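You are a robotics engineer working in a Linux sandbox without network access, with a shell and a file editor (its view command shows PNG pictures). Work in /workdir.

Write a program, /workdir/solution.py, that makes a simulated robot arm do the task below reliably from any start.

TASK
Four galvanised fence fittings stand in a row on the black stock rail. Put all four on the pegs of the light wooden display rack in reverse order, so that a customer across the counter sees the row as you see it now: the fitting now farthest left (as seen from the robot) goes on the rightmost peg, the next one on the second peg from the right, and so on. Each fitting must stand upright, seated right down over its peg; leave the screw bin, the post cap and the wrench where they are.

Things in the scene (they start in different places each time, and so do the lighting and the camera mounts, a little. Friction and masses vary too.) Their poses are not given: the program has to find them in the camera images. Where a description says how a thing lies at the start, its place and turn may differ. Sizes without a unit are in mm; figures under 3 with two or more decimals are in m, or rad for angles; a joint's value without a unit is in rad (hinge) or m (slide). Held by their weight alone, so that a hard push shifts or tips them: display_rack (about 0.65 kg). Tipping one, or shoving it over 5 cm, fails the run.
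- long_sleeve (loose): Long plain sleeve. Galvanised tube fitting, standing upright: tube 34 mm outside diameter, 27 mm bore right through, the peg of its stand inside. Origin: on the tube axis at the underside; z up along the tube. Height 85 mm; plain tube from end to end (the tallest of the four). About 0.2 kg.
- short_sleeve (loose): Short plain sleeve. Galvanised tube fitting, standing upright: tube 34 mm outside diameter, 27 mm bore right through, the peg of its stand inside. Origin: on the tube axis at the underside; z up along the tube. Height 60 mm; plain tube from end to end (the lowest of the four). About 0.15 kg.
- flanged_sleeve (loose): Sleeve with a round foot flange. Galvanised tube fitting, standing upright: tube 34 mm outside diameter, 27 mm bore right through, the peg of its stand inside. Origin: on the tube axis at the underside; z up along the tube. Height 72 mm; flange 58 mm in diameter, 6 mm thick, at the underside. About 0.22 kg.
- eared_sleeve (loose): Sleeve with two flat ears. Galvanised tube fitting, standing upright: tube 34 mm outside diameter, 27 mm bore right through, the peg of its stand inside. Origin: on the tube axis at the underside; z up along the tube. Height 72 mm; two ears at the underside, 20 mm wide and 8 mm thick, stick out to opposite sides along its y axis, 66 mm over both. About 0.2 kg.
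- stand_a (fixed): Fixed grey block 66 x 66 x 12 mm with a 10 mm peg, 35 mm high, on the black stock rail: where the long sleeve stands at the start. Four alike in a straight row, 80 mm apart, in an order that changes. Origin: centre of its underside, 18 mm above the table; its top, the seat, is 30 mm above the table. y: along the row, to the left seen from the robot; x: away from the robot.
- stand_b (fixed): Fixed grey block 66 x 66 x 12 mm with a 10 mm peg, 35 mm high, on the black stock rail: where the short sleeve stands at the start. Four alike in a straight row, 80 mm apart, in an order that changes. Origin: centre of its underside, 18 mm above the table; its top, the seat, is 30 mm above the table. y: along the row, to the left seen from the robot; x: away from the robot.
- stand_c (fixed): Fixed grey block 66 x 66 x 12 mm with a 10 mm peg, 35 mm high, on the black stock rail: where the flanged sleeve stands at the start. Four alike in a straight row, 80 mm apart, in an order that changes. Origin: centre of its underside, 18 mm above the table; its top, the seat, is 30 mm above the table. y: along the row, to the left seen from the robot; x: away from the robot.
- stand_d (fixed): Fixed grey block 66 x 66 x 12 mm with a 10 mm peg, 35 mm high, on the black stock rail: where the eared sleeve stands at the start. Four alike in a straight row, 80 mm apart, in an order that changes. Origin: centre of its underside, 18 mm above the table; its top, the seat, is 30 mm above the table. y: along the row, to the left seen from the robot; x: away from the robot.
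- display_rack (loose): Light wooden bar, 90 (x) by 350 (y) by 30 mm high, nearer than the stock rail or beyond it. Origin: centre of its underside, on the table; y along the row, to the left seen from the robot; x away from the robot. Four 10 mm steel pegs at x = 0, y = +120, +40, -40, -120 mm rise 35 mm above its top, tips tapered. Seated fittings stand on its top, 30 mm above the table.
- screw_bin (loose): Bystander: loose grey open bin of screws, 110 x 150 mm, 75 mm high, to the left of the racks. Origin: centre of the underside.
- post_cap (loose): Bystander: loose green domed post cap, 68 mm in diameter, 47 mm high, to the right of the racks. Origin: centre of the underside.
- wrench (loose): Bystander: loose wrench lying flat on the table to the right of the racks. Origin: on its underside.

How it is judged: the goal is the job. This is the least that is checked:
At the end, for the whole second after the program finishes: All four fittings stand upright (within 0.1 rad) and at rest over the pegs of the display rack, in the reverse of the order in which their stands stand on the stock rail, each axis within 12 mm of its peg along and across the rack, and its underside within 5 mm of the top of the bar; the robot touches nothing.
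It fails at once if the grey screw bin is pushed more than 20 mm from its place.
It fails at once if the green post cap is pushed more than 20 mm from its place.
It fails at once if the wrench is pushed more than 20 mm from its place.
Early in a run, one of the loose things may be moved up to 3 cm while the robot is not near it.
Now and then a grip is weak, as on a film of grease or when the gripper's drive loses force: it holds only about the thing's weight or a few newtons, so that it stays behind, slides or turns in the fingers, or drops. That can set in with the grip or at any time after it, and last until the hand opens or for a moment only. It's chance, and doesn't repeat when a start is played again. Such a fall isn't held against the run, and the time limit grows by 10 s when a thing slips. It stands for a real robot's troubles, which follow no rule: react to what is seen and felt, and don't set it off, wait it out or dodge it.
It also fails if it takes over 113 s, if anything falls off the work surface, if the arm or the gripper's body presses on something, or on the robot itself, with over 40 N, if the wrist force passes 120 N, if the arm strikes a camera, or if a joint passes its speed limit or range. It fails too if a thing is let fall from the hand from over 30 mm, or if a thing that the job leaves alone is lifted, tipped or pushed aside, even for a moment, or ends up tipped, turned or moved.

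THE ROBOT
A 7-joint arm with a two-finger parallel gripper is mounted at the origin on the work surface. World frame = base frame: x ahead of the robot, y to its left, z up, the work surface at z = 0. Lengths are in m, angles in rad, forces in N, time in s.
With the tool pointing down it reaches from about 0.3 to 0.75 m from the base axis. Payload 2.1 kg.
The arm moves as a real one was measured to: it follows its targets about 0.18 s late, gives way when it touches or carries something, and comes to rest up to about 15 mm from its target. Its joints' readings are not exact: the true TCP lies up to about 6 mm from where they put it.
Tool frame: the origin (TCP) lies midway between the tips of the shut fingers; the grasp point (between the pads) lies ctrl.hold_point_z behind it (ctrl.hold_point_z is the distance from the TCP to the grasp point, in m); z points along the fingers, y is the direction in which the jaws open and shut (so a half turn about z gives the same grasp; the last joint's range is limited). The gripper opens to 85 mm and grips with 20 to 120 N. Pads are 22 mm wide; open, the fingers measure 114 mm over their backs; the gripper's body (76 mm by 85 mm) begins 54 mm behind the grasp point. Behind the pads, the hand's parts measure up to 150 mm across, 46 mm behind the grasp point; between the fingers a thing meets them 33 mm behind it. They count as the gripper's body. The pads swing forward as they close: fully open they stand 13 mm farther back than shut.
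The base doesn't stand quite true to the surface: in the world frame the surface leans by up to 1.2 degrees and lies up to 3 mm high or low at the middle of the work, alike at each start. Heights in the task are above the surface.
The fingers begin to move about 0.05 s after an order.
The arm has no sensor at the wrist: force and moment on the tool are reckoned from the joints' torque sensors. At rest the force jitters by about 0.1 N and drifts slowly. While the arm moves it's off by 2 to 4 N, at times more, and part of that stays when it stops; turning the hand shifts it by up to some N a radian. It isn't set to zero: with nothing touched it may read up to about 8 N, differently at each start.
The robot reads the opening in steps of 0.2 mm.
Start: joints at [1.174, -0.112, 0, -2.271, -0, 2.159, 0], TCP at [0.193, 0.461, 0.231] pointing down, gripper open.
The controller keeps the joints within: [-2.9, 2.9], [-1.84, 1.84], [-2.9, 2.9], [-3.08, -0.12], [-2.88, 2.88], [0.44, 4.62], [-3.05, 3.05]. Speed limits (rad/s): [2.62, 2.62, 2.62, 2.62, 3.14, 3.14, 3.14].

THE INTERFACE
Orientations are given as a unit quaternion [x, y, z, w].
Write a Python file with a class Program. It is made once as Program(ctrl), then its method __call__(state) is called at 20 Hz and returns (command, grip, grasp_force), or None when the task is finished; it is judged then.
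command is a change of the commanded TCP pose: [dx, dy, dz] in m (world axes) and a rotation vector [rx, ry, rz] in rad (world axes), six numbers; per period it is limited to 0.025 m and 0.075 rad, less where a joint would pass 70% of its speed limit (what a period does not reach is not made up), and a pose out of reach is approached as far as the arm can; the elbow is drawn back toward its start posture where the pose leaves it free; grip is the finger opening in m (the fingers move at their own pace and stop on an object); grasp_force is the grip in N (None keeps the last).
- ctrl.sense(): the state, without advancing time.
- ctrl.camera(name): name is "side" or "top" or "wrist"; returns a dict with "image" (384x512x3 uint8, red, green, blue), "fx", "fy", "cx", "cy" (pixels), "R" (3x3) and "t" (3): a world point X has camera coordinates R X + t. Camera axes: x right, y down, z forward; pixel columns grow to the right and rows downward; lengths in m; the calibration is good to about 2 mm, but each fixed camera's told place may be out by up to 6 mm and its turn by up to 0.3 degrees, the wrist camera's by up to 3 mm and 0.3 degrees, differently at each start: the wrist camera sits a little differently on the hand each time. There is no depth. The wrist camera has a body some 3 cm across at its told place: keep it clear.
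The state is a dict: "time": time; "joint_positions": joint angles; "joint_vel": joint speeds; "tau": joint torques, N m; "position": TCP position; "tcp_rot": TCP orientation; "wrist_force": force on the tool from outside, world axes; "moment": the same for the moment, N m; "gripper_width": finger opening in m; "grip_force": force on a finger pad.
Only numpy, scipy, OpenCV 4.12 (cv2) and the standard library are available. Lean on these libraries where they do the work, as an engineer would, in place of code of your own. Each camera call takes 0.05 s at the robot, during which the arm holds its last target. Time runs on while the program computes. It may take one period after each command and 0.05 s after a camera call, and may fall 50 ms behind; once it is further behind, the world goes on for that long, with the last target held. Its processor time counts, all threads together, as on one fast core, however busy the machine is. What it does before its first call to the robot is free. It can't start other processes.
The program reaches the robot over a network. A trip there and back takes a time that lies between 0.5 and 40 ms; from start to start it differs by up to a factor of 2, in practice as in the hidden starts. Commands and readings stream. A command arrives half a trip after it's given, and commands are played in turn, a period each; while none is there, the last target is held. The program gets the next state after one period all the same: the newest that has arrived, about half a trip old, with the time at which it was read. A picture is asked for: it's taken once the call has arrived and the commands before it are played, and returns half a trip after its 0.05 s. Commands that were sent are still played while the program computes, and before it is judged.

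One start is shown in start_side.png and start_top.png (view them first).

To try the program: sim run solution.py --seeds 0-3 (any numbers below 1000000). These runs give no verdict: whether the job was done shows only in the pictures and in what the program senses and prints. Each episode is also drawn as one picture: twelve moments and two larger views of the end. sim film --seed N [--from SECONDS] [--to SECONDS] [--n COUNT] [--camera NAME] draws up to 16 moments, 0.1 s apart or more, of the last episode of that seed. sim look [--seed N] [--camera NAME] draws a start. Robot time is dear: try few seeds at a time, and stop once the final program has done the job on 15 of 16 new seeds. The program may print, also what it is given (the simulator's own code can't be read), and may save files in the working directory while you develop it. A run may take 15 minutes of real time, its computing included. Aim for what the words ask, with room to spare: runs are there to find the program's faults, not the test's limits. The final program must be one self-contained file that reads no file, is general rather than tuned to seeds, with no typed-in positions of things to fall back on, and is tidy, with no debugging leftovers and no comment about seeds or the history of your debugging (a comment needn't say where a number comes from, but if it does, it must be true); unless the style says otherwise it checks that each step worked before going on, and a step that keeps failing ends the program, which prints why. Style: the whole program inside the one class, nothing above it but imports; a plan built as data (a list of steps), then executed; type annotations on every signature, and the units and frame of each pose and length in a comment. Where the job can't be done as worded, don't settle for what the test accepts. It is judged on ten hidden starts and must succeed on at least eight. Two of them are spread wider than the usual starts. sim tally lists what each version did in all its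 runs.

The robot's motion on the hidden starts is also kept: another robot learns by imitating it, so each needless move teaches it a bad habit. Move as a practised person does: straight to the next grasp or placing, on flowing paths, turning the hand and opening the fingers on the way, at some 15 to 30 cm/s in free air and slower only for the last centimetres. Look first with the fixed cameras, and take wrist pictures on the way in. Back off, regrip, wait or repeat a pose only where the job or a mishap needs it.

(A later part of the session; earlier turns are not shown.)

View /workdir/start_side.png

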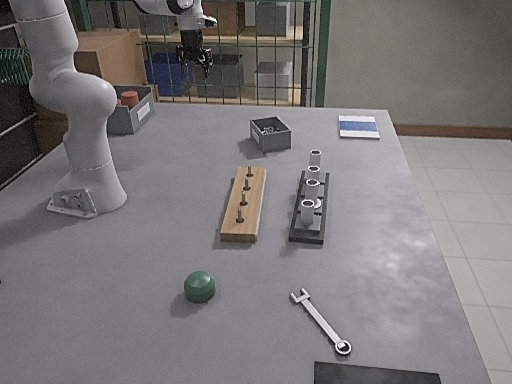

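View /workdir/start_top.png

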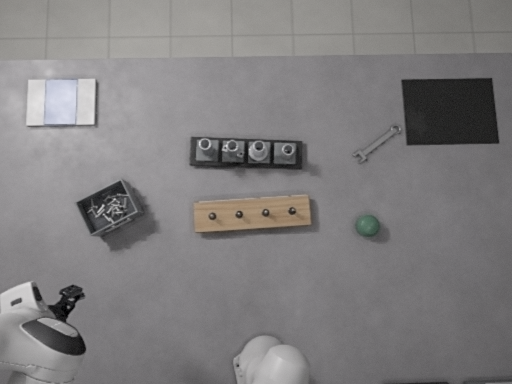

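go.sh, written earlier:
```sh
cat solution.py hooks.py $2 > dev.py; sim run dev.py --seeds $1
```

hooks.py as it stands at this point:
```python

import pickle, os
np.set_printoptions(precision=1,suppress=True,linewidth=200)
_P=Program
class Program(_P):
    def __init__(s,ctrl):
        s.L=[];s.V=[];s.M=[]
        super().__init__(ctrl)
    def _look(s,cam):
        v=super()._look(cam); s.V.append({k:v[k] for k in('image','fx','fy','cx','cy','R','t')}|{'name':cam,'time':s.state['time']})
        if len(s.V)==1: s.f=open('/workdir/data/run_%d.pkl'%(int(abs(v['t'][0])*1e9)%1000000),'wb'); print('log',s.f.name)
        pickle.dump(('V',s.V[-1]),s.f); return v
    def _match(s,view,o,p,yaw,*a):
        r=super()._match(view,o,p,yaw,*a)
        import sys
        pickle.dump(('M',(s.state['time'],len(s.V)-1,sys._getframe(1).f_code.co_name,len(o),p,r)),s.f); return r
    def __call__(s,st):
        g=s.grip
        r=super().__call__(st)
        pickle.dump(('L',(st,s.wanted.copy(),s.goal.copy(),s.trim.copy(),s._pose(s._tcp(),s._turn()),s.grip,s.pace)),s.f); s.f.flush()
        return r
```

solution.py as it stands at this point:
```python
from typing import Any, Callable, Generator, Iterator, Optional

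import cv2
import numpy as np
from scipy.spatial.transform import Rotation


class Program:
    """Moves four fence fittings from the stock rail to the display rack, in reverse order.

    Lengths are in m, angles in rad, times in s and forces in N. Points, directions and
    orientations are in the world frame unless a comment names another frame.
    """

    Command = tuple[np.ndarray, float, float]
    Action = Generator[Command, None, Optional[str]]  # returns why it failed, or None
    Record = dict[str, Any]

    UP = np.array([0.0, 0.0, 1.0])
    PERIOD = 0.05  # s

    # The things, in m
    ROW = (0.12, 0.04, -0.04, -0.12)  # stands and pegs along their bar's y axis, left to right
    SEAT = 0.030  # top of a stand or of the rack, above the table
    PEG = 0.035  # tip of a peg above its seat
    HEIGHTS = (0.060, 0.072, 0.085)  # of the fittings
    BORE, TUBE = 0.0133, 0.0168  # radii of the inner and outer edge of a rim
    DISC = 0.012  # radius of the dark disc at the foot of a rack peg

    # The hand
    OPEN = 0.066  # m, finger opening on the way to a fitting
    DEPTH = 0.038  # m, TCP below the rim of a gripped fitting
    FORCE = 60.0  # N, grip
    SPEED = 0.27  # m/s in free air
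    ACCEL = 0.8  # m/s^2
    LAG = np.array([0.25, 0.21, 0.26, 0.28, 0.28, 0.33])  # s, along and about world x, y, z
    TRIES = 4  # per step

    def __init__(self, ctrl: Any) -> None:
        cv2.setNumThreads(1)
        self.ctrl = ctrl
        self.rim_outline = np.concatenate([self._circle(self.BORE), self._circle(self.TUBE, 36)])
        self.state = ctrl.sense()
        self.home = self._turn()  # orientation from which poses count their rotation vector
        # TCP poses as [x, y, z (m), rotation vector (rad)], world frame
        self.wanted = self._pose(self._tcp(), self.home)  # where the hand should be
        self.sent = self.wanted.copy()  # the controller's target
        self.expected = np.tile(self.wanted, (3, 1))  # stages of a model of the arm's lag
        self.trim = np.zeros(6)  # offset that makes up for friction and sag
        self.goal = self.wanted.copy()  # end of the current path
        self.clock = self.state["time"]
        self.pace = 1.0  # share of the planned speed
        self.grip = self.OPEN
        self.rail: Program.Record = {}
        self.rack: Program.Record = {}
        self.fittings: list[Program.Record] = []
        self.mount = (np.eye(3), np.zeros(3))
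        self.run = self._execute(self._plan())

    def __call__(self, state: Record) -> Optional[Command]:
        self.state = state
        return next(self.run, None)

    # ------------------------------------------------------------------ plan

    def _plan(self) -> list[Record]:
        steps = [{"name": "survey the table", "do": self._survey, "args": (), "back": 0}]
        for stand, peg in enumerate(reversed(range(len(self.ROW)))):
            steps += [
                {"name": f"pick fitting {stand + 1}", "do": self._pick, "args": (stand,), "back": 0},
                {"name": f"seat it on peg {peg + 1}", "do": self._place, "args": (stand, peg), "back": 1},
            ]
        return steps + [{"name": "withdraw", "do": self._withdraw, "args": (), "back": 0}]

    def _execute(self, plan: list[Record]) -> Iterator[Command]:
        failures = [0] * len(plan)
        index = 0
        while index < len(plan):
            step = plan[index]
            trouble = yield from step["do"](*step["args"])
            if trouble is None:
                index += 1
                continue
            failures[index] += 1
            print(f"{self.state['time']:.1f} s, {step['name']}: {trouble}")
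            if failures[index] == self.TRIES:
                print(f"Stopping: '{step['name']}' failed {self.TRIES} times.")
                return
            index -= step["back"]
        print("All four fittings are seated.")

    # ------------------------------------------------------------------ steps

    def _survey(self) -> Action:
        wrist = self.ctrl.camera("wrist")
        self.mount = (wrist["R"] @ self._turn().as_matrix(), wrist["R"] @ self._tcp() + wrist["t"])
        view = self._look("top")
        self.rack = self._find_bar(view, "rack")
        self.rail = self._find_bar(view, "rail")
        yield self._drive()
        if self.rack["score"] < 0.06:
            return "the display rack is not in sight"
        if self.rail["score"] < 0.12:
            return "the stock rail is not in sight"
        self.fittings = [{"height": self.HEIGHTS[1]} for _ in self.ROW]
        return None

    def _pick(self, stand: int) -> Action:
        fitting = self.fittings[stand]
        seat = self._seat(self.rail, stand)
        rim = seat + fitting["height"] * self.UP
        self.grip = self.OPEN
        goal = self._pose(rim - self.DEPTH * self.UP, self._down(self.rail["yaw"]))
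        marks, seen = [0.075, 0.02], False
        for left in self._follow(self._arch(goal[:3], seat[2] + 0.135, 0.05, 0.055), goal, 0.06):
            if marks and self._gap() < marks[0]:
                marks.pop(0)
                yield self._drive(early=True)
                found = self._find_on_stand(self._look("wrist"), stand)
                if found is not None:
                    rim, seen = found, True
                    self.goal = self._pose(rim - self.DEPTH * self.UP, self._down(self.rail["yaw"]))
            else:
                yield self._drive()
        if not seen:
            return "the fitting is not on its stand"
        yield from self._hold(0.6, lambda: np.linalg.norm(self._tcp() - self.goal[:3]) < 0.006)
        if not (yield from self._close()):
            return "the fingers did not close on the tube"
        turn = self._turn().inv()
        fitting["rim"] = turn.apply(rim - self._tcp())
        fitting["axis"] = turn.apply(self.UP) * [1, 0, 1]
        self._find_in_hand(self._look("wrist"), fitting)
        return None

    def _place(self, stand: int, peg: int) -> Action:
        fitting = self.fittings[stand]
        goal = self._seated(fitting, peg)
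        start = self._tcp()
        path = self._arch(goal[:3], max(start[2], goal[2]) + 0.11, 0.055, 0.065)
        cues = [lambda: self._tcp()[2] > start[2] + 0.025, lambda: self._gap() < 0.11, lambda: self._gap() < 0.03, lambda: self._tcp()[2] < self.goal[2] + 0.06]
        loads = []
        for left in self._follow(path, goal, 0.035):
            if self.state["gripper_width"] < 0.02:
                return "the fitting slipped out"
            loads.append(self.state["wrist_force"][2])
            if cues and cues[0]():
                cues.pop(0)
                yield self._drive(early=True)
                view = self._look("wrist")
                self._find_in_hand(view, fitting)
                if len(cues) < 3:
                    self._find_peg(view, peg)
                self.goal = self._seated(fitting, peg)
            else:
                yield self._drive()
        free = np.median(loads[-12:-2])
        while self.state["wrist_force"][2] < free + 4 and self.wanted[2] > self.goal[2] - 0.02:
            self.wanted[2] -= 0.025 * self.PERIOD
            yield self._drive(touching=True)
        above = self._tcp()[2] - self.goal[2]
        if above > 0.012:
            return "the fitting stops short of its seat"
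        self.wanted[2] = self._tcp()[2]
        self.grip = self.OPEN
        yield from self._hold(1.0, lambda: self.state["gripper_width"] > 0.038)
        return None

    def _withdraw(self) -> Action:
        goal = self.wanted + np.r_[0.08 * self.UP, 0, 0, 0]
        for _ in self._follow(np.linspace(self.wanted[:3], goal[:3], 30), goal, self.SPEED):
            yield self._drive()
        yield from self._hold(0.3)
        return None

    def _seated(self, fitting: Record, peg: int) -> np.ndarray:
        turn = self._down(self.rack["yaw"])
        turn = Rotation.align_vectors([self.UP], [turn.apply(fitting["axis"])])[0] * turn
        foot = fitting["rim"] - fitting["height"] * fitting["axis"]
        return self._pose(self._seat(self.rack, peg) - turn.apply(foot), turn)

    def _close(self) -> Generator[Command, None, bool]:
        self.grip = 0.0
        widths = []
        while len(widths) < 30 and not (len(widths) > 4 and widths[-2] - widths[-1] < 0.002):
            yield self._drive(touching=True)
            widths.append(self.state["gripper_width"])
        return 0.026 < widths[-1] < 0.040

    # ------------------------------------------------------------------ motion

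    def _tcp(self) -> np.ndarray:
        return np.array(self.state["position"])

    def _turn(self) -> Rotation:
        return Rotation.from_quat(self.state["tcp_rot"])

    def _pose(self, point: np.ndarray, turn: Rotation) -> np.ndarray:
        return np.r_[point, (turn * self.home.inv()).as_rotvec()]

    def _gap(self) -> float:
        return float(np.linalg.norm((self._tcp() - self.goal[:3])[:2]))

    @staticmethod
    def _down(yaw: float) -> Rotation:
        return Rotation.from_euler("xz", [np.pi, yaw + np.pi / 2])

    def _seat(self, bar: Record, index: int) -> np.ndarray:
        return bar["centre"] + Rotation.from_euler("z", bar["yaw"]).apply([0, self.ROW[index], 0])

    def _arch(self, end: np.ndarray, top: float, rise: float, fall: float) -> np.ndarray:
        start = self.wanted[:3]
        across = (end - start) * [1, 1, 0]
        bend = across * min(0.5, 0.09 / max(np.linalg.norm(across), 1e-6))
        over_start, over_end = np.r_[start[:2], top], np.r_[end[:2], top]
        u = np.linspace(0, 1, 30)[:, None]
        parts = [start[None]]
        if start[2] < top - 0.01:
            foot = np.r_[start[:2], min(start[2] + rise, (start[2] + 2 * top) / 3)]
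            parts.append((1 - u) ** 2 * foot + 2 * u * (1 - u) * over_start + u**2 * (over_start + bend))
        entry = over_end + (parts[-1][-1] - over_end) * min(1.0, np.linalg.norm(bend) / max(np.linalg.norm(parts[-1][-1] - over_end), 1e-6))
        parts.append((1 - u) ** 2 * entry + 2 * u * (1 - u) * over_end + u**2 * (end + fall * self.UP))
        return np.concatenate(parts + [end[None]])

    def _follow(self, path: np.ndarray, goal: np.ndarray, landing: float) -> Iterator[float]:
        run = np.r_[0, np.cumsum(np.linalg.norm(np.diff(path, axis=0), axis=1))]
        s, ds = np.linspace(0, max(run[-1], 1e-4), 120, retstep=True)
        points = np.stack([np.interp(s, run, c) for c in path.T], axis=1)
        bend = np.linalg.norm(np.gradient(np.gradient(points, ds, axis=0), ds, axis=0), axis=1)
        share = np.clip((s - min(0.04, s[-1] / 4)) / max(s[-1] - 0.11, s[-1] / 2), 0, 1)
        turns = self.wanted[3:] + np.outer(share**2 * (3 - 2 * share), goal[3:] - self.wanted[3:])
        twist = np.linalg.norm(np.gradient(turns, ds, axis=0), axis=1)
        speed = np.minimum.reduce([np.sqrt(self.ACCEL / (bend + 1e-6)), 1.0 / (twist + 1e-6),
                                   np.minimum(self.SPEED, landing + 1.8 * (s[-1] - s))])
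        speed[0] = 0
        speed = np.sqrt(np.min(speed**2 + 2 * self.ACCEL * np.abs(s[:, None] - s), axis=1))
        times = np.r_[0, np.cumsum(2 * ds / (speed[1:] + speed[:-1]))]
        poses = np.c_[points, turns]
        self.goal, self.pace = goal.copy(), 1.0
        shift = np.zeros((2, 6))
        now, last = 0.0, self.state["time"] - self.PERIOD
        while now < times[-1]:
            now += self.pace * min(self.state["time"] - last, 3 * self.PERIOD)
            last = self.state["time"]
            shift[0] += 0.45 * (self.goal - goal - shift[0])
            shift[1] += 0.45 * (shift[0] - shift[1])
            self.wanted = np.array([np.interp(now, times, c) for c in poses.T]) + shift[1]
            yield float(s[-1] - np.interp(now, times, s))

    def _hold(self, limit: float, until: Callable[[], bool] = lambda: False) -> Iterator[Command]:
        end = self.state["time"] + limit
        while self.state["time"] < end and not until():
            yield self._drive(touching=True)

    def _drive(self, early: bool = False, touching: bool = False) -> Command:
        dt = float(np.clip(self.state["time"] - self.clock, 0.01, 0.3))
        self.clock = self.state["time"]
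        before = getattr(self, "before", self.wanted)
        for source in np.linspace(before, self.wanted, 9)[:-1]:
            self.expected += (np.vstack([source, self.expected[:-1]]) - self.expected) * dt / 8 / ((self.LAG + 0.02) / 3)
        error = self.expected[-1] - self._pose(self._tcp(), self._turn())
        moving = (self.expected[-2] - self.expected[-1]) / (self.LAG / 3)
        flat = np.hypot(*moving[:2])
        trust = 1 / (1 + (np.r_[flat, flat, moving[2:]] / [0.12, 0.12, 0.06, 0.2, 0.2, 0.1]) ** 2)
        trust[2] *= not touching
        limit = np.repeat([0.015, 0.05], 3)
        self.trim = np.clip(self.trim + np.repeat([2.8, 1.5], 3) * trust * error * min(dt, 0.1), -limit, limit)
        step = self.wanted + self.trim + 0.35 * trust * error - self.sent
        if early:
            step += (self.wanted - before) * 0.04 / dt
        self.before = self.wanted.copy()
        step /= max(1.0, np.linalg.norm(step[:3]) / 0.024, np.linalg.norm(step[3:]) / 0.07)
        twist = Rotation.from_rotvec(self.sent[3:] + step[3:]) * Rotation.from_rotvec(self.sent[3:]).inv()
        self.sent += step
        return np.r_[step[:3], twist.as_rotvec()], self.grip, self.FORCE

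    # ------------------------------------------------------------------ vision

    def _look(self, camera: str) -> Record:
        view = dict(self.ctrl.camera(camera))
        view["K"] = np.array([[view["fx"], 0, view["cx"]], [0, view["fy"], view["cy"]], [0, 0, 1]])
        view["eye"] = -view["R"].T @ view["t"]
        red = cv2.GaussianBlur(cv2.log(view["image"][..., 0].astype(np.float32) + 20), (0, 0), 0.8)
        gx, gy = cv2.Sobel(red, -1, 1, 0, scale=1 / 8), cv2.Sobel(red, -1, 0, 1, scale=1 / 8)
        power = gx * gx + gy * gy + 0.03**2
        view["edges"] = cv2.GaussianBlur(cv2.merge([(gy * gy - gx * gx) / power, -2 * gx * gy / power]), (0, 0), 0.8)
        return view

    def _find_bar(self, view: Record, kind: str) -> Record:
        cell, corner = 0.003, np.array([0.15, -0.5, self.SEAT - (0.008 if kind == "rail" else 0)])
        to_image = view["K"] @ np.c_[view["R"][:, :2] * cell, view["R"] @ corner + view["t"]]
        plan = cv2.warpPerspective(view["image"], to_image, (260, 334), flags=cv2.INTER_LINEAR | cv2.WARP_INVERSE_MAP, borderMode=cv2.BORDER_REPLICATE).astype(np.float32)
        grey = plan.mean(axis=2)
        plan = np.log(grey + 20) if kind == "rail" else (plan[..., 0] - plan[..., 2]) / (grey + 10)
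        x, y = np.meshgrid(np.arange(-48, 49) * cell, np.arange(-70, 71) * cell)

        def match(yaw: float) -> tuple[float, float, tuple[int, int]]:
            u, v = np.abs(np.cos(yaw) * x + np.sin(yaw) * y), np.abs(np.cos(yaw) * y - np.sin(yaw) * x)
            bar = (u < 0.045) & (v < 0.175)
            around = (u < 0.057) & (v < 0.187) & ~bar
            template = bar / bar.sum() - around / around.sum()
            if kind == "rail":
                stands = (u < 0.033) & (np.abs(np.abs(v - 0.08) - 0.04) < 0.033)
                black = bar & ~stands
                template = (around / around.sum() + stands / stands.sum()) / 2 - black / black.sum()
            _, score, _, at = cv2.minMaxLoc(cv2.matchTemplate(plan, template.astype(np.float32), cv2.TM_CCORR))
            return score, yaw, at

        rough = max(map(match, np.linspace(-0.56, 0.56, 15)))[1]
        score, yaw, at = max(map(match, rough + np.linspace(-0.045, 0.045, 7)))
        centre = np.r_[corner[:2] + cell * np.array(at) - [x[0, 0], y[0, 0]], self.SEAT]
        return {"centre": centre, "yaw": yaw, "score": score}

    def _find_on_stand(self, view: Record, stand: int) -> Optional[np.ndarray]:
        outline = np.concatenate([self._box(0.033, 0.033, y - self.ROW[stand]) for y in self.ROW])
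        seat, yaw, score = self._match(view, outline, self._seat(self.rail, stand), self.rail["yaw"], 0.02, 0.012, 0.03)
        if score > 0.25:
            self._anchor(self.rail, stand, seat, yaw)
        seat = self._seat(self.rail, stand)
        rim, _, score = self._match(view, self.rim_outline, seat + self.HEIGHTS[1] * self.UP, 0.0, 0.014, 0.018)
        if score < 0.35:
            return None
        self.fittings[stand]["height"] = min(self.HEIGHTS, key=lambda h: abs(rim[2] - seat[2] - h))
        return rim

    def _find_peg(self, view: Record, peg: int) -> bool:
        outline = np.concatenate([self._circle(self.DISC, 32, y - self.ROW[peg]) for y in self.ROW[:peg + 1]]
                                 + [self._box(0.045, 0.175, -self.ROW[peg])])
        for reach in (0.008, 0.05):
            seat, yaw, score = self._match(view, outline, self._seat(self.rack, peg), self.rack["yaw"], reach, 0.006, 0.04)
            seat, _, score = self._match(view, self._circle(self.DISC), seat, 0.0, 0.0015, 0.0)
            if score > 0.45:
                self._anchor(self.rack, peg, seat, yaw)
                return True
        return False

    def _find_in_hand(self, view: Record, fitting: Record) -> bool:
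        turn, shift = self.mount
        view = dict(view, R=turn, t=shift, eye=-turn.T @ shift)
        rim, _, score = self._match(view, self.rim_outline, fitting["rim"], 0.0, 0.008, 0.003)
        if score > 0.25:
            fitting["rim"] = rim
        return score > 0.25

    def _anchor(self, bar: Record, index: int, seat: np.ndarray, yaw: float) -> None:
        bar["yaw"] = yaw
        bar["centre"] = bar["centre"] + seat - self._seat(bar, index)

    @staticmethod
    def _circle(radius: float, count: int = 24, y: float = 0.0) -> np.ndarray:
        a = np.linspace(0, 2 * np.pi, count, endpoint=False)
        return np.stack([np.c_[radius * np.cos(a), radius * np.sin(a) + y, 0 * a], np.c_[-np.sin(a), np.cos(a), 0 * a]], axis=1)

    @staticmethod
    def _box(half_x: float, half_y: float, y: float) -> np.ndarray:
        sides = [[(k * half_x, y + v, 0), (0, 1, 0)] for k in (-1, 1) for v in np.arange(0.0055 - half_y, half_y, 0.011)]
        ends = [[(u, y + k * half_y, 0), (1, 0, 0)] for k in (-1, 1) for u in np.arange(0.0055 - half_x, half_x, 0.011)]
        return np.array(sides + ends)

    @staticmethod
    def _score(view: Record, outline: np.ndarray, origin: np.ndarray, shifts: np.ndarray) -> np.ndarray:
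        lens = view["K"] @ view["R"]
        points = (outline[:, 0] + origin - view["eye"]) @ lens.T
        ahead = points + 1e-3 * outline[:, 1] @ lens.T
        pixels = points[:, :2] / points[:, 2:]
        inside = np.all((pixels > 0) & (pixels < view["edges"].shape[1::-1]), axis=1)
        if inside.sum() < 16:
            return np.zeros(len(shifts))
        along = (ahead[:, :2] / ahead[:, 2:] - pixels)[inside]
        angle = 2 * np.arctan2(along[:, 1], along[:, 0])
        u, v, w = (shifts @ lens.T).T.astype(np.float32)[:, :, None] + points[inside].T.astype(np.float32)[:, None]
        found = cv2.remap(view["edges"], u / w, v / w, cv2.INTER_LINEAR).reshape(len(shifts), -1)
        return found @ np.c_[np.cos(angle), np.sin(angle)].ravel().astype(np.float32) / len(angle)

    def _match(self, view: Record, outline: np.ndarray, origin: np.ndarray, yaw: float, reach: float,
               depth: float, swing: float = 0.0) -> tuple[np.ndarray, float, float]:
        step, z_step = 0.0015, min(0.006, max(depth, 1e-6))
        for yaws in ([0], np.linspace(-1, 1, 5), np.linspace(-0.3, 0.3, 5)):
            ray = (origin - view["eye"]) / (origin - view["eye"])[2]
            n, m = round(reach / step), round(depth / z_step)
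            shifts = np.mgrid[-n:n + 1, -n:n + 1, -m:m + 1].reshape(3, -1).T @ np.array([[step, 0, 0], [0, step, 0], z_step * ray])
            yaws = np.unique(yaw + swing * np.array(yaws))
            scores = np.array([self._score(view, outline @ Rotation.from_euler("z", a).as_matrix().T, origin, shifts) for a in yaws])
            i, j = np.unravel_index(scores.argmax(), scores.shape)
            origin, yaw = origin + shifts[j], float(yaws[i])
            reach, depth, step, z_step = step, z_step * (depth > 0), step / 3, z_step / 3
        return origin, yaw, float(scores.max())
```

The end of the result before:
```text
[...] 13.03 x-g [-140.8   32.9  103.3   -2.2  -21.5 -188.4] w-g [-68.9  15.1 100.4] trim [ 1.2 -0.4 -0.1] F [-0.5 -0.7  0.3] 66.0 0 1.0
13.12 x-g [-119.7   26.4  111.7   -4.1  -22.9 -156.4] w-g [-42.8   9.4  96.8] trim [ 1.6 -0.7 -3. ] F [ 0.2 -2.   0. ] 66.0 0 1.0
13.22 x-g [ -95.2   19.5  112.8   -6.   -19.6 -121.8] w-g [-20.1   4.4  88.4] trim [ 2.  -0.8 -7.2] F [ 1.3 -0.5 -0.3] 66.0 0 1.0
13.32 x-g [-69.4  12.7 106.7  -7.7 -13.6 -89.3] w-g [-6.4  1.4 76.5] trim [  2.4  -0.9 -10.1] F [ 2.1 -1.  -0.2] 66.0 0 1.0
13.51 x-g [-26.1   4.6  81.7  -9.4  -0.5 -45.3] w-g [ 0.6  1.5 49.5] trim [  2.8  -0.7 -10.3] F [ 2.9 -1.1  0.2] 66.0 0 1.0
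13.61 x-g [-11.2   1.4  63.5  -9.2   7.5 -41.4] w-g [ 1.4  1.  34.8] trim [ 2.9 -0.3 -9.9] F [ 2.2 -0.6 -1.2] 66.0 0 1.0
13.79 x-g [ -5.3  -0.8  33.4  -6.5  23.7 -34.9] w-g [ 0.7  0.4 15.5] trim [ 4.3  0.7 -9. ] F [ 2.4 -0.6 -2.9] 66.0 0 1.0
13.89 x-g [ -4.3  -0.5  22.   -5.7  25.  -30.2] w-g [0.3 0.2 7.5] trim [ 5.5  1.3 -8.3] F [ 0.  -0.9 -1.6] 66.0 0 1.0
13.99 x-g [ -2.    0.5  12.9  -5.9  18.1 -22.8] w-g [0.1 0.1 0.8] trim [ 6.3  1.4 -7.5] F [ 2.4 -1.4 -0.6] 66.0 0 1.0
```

```bash
cd /workdir; python3 - <<'E'
s=open('solution.py').read()
def rep(a,b):
    global s
    assert s.count(a)==1,a
    s=s.replace(a,b)
rep("0.0133, 0.0168","0.0132, 0.0166")
rep("""        self._find_in_hand(self._look("wrist"), fitting)
""","""        rim, _, score = self._match(self._from_hand(self._look("wrist")), self.rim_outline, fitting["rim"] * [1, 0, 1], 0.0, 0.008, 0.0)
        if score < 0.2:
            return "the fitting is not seen in the fingers"
        fitting["rim"], self.middle = rim, rim[1]
""")
rep("self.grip = self.OPEN\n        self.rail:","self.grip = self.OPEN\n        self.middle = 0.0\n        self.rail:")
rep("""self.goal = self._pose(rim - self.DEPTH * self.UP, self._down(self.rail["yaw"]))""","""turn = self._down(self.rail["yaw"])
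                    self.goal = self._pose(rim - turn.apply([0, self.middle, -self.DEPTH]), turn)""")
a=s.index("    def _find_in_hand"); b=s.index("    def _anchor")
s=s[:a]+'''    def _from_hand(self, view: Record) -> Record:
        turn, shift = self.mount
        return dict(view, R=turn, t=shift, eye=-turn.T @ shift)

    def _find_in_hand(self, view: Record, fitting: Record) -> bool:
        slides = np.arange(-0.002, 0.04, 0.0005)
        scores = self._score(self._from_hand(view), self.rim_outline, fitting["rim"], -np.outer(slides, fitting["axis"]))
        if slides[scores.argmax()] > 0.002:
            print("slide", self.state["time"], slides[scores.argmax()], scores.max(), scores[:9].max())
            fitting["rim"] = fitting["rim"] - slides[scores.argmax()] * fitting["axis"]
        return scores.max() > 0.2

'''+s[b:]
rep("""reach, 0.006, 0.04)""","""reach, 0.006 * (self._gap() > 0.05), 0.04)""")
rep(""", lambda: self._tcp()[2] < self.goal[2] + 0.06]""","]")
rep("if len(cues) < 3:","if len(cues) < 2:")
rep("""            loads.append(self.state["wrist_force"][2])
""","""            loads.append(self.state["wrist_force"][2])
            aligned = aligned + 1 if aligned >= 2 or (not cues and self._gap() < 0.0045) else 0
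            self.pace = min(1.0, self.pace + 0.25) if aligned >= 2 else float(np.clip((left - self.PEG - 0.008) / 0.02, 0.02, 1))
""")
rep("loads = []","loads, aligned = [], 0")
rep("np.r_[flat, flat, moving[2:]] / [0.12, 0.12, 0.06, 0.2, 0.2, 0.1]","np.r_[flat, flat, np.hypot(flat, moving[2]), np.hypot(flat, moving[3:])] / [0.06, 0.06, 0.05, 0.1, 0.1, 0.1]")
open('solution.py','w').write(s)
h=open('hooks.py').read()
h=h.replace("s.grip,s.pace)),s.f);","s.grip,s.pace)),s.f); pickle.dump(('S',s.sent.copy()),s.f);")
open('hooks.py','w').write(h)
E
sed -i "s/'L':\[\]}/'L':[],'S':[]}/" lg.py
cat > h_slip.py <<'E'
    def _place(s,a,b):
        r=yield from super()._place(a,b)
        if r:
            print('TROUBLE',s.state['time'],r,s._tcp()*1e3)
            s.grip=.085
            for k in range(3):
                s._look('wrist'); yield from s._hold(.4)
            s._look('top'); s._look('side'); s.TRIES=1
        return r
E
sh go.sh 2-9 h_slip.py | grep -v drawn
```

```text
seed 2: ran (29.75 s)
  peaks (forces smoothed over 0.04 s; joint_speed as a share of its limit): {'wrist_N': 7.61, 'joint_speed': 0.41}
  printed:
    log /workdir/data/run_395447.pkl
    All four fittings are seated.
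seed 3: ran (27.2 s)
  peaks (forces smoothed over 0.04 s; joint_speed as a share of its limit): {'wrist_N': 11.47, 'joint_speed': 0.43}
  printed:
    log /workdir/data/run_840815.pkl
    All four fittings are seated.
seed 4: ran (28.44 s, 0.07 s of it while the program computed)
  peaks (forces smoothed over 0.04 s; joint_speed as a share of its limit): {'wrist_N': 6.92, 'joint_speed': 0.42}
  printed:
    log /workdir/data/run_534158.pkl
    All four fittings are seated.
seed 5: ran (27.42 s, 0.08 s of it while the program computed)
  peaks (forces smoothed over 0.04 s; joint_speed as a share of its limit): {'wrist_N': 7.25, 'joint_speed': 0.39}
  printed:
    log /workdir/data/run_828604.pkl
    All four fittings are seated.
seed 6: ran (29.33 s, 0.07 s of it while the program computed)
  peaks (forces smoothed over 0.04 s; joint_speed as a share of its limit): {'wrist_N': 5.78, 'joint_speed': 0.46}
  printed:
    log /workdir/data/run_386602.pkl
    All four fittings are seated.
seed 7: ran (26.42 s)
  peaks (forces smoothed over 0.04 s; joint_speed as a share of its limit): {'wrist_N': 12.83, 'joint_speed': 0.42}
  printed:
    log /workdir/data/run_613803.pkl
    All four fittings are seated.
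seed 8: ran (29.14 s, 0.07 s of it while the program computed)
  peaks (forces smoothed over 0.04 s; joint_speed as a share of its limit): {'wrist_N': 6.9, 'joint_speed': 0.43}
  printed:
    log /workdir/data/run_702961.pkl
    All four fittings are seated.
seed 9: ran (27.91 s, 0.08 s of it while the program computed)
  peaks (forces smoothed over 0.04 s; joint_speed as a share of its limit): {'wrist_N': 5.71, 'joint_speed': 0.42}
  printed:
    log /workdir/data/run_886420.pkl
    All four fittings are seated.
8 run
```

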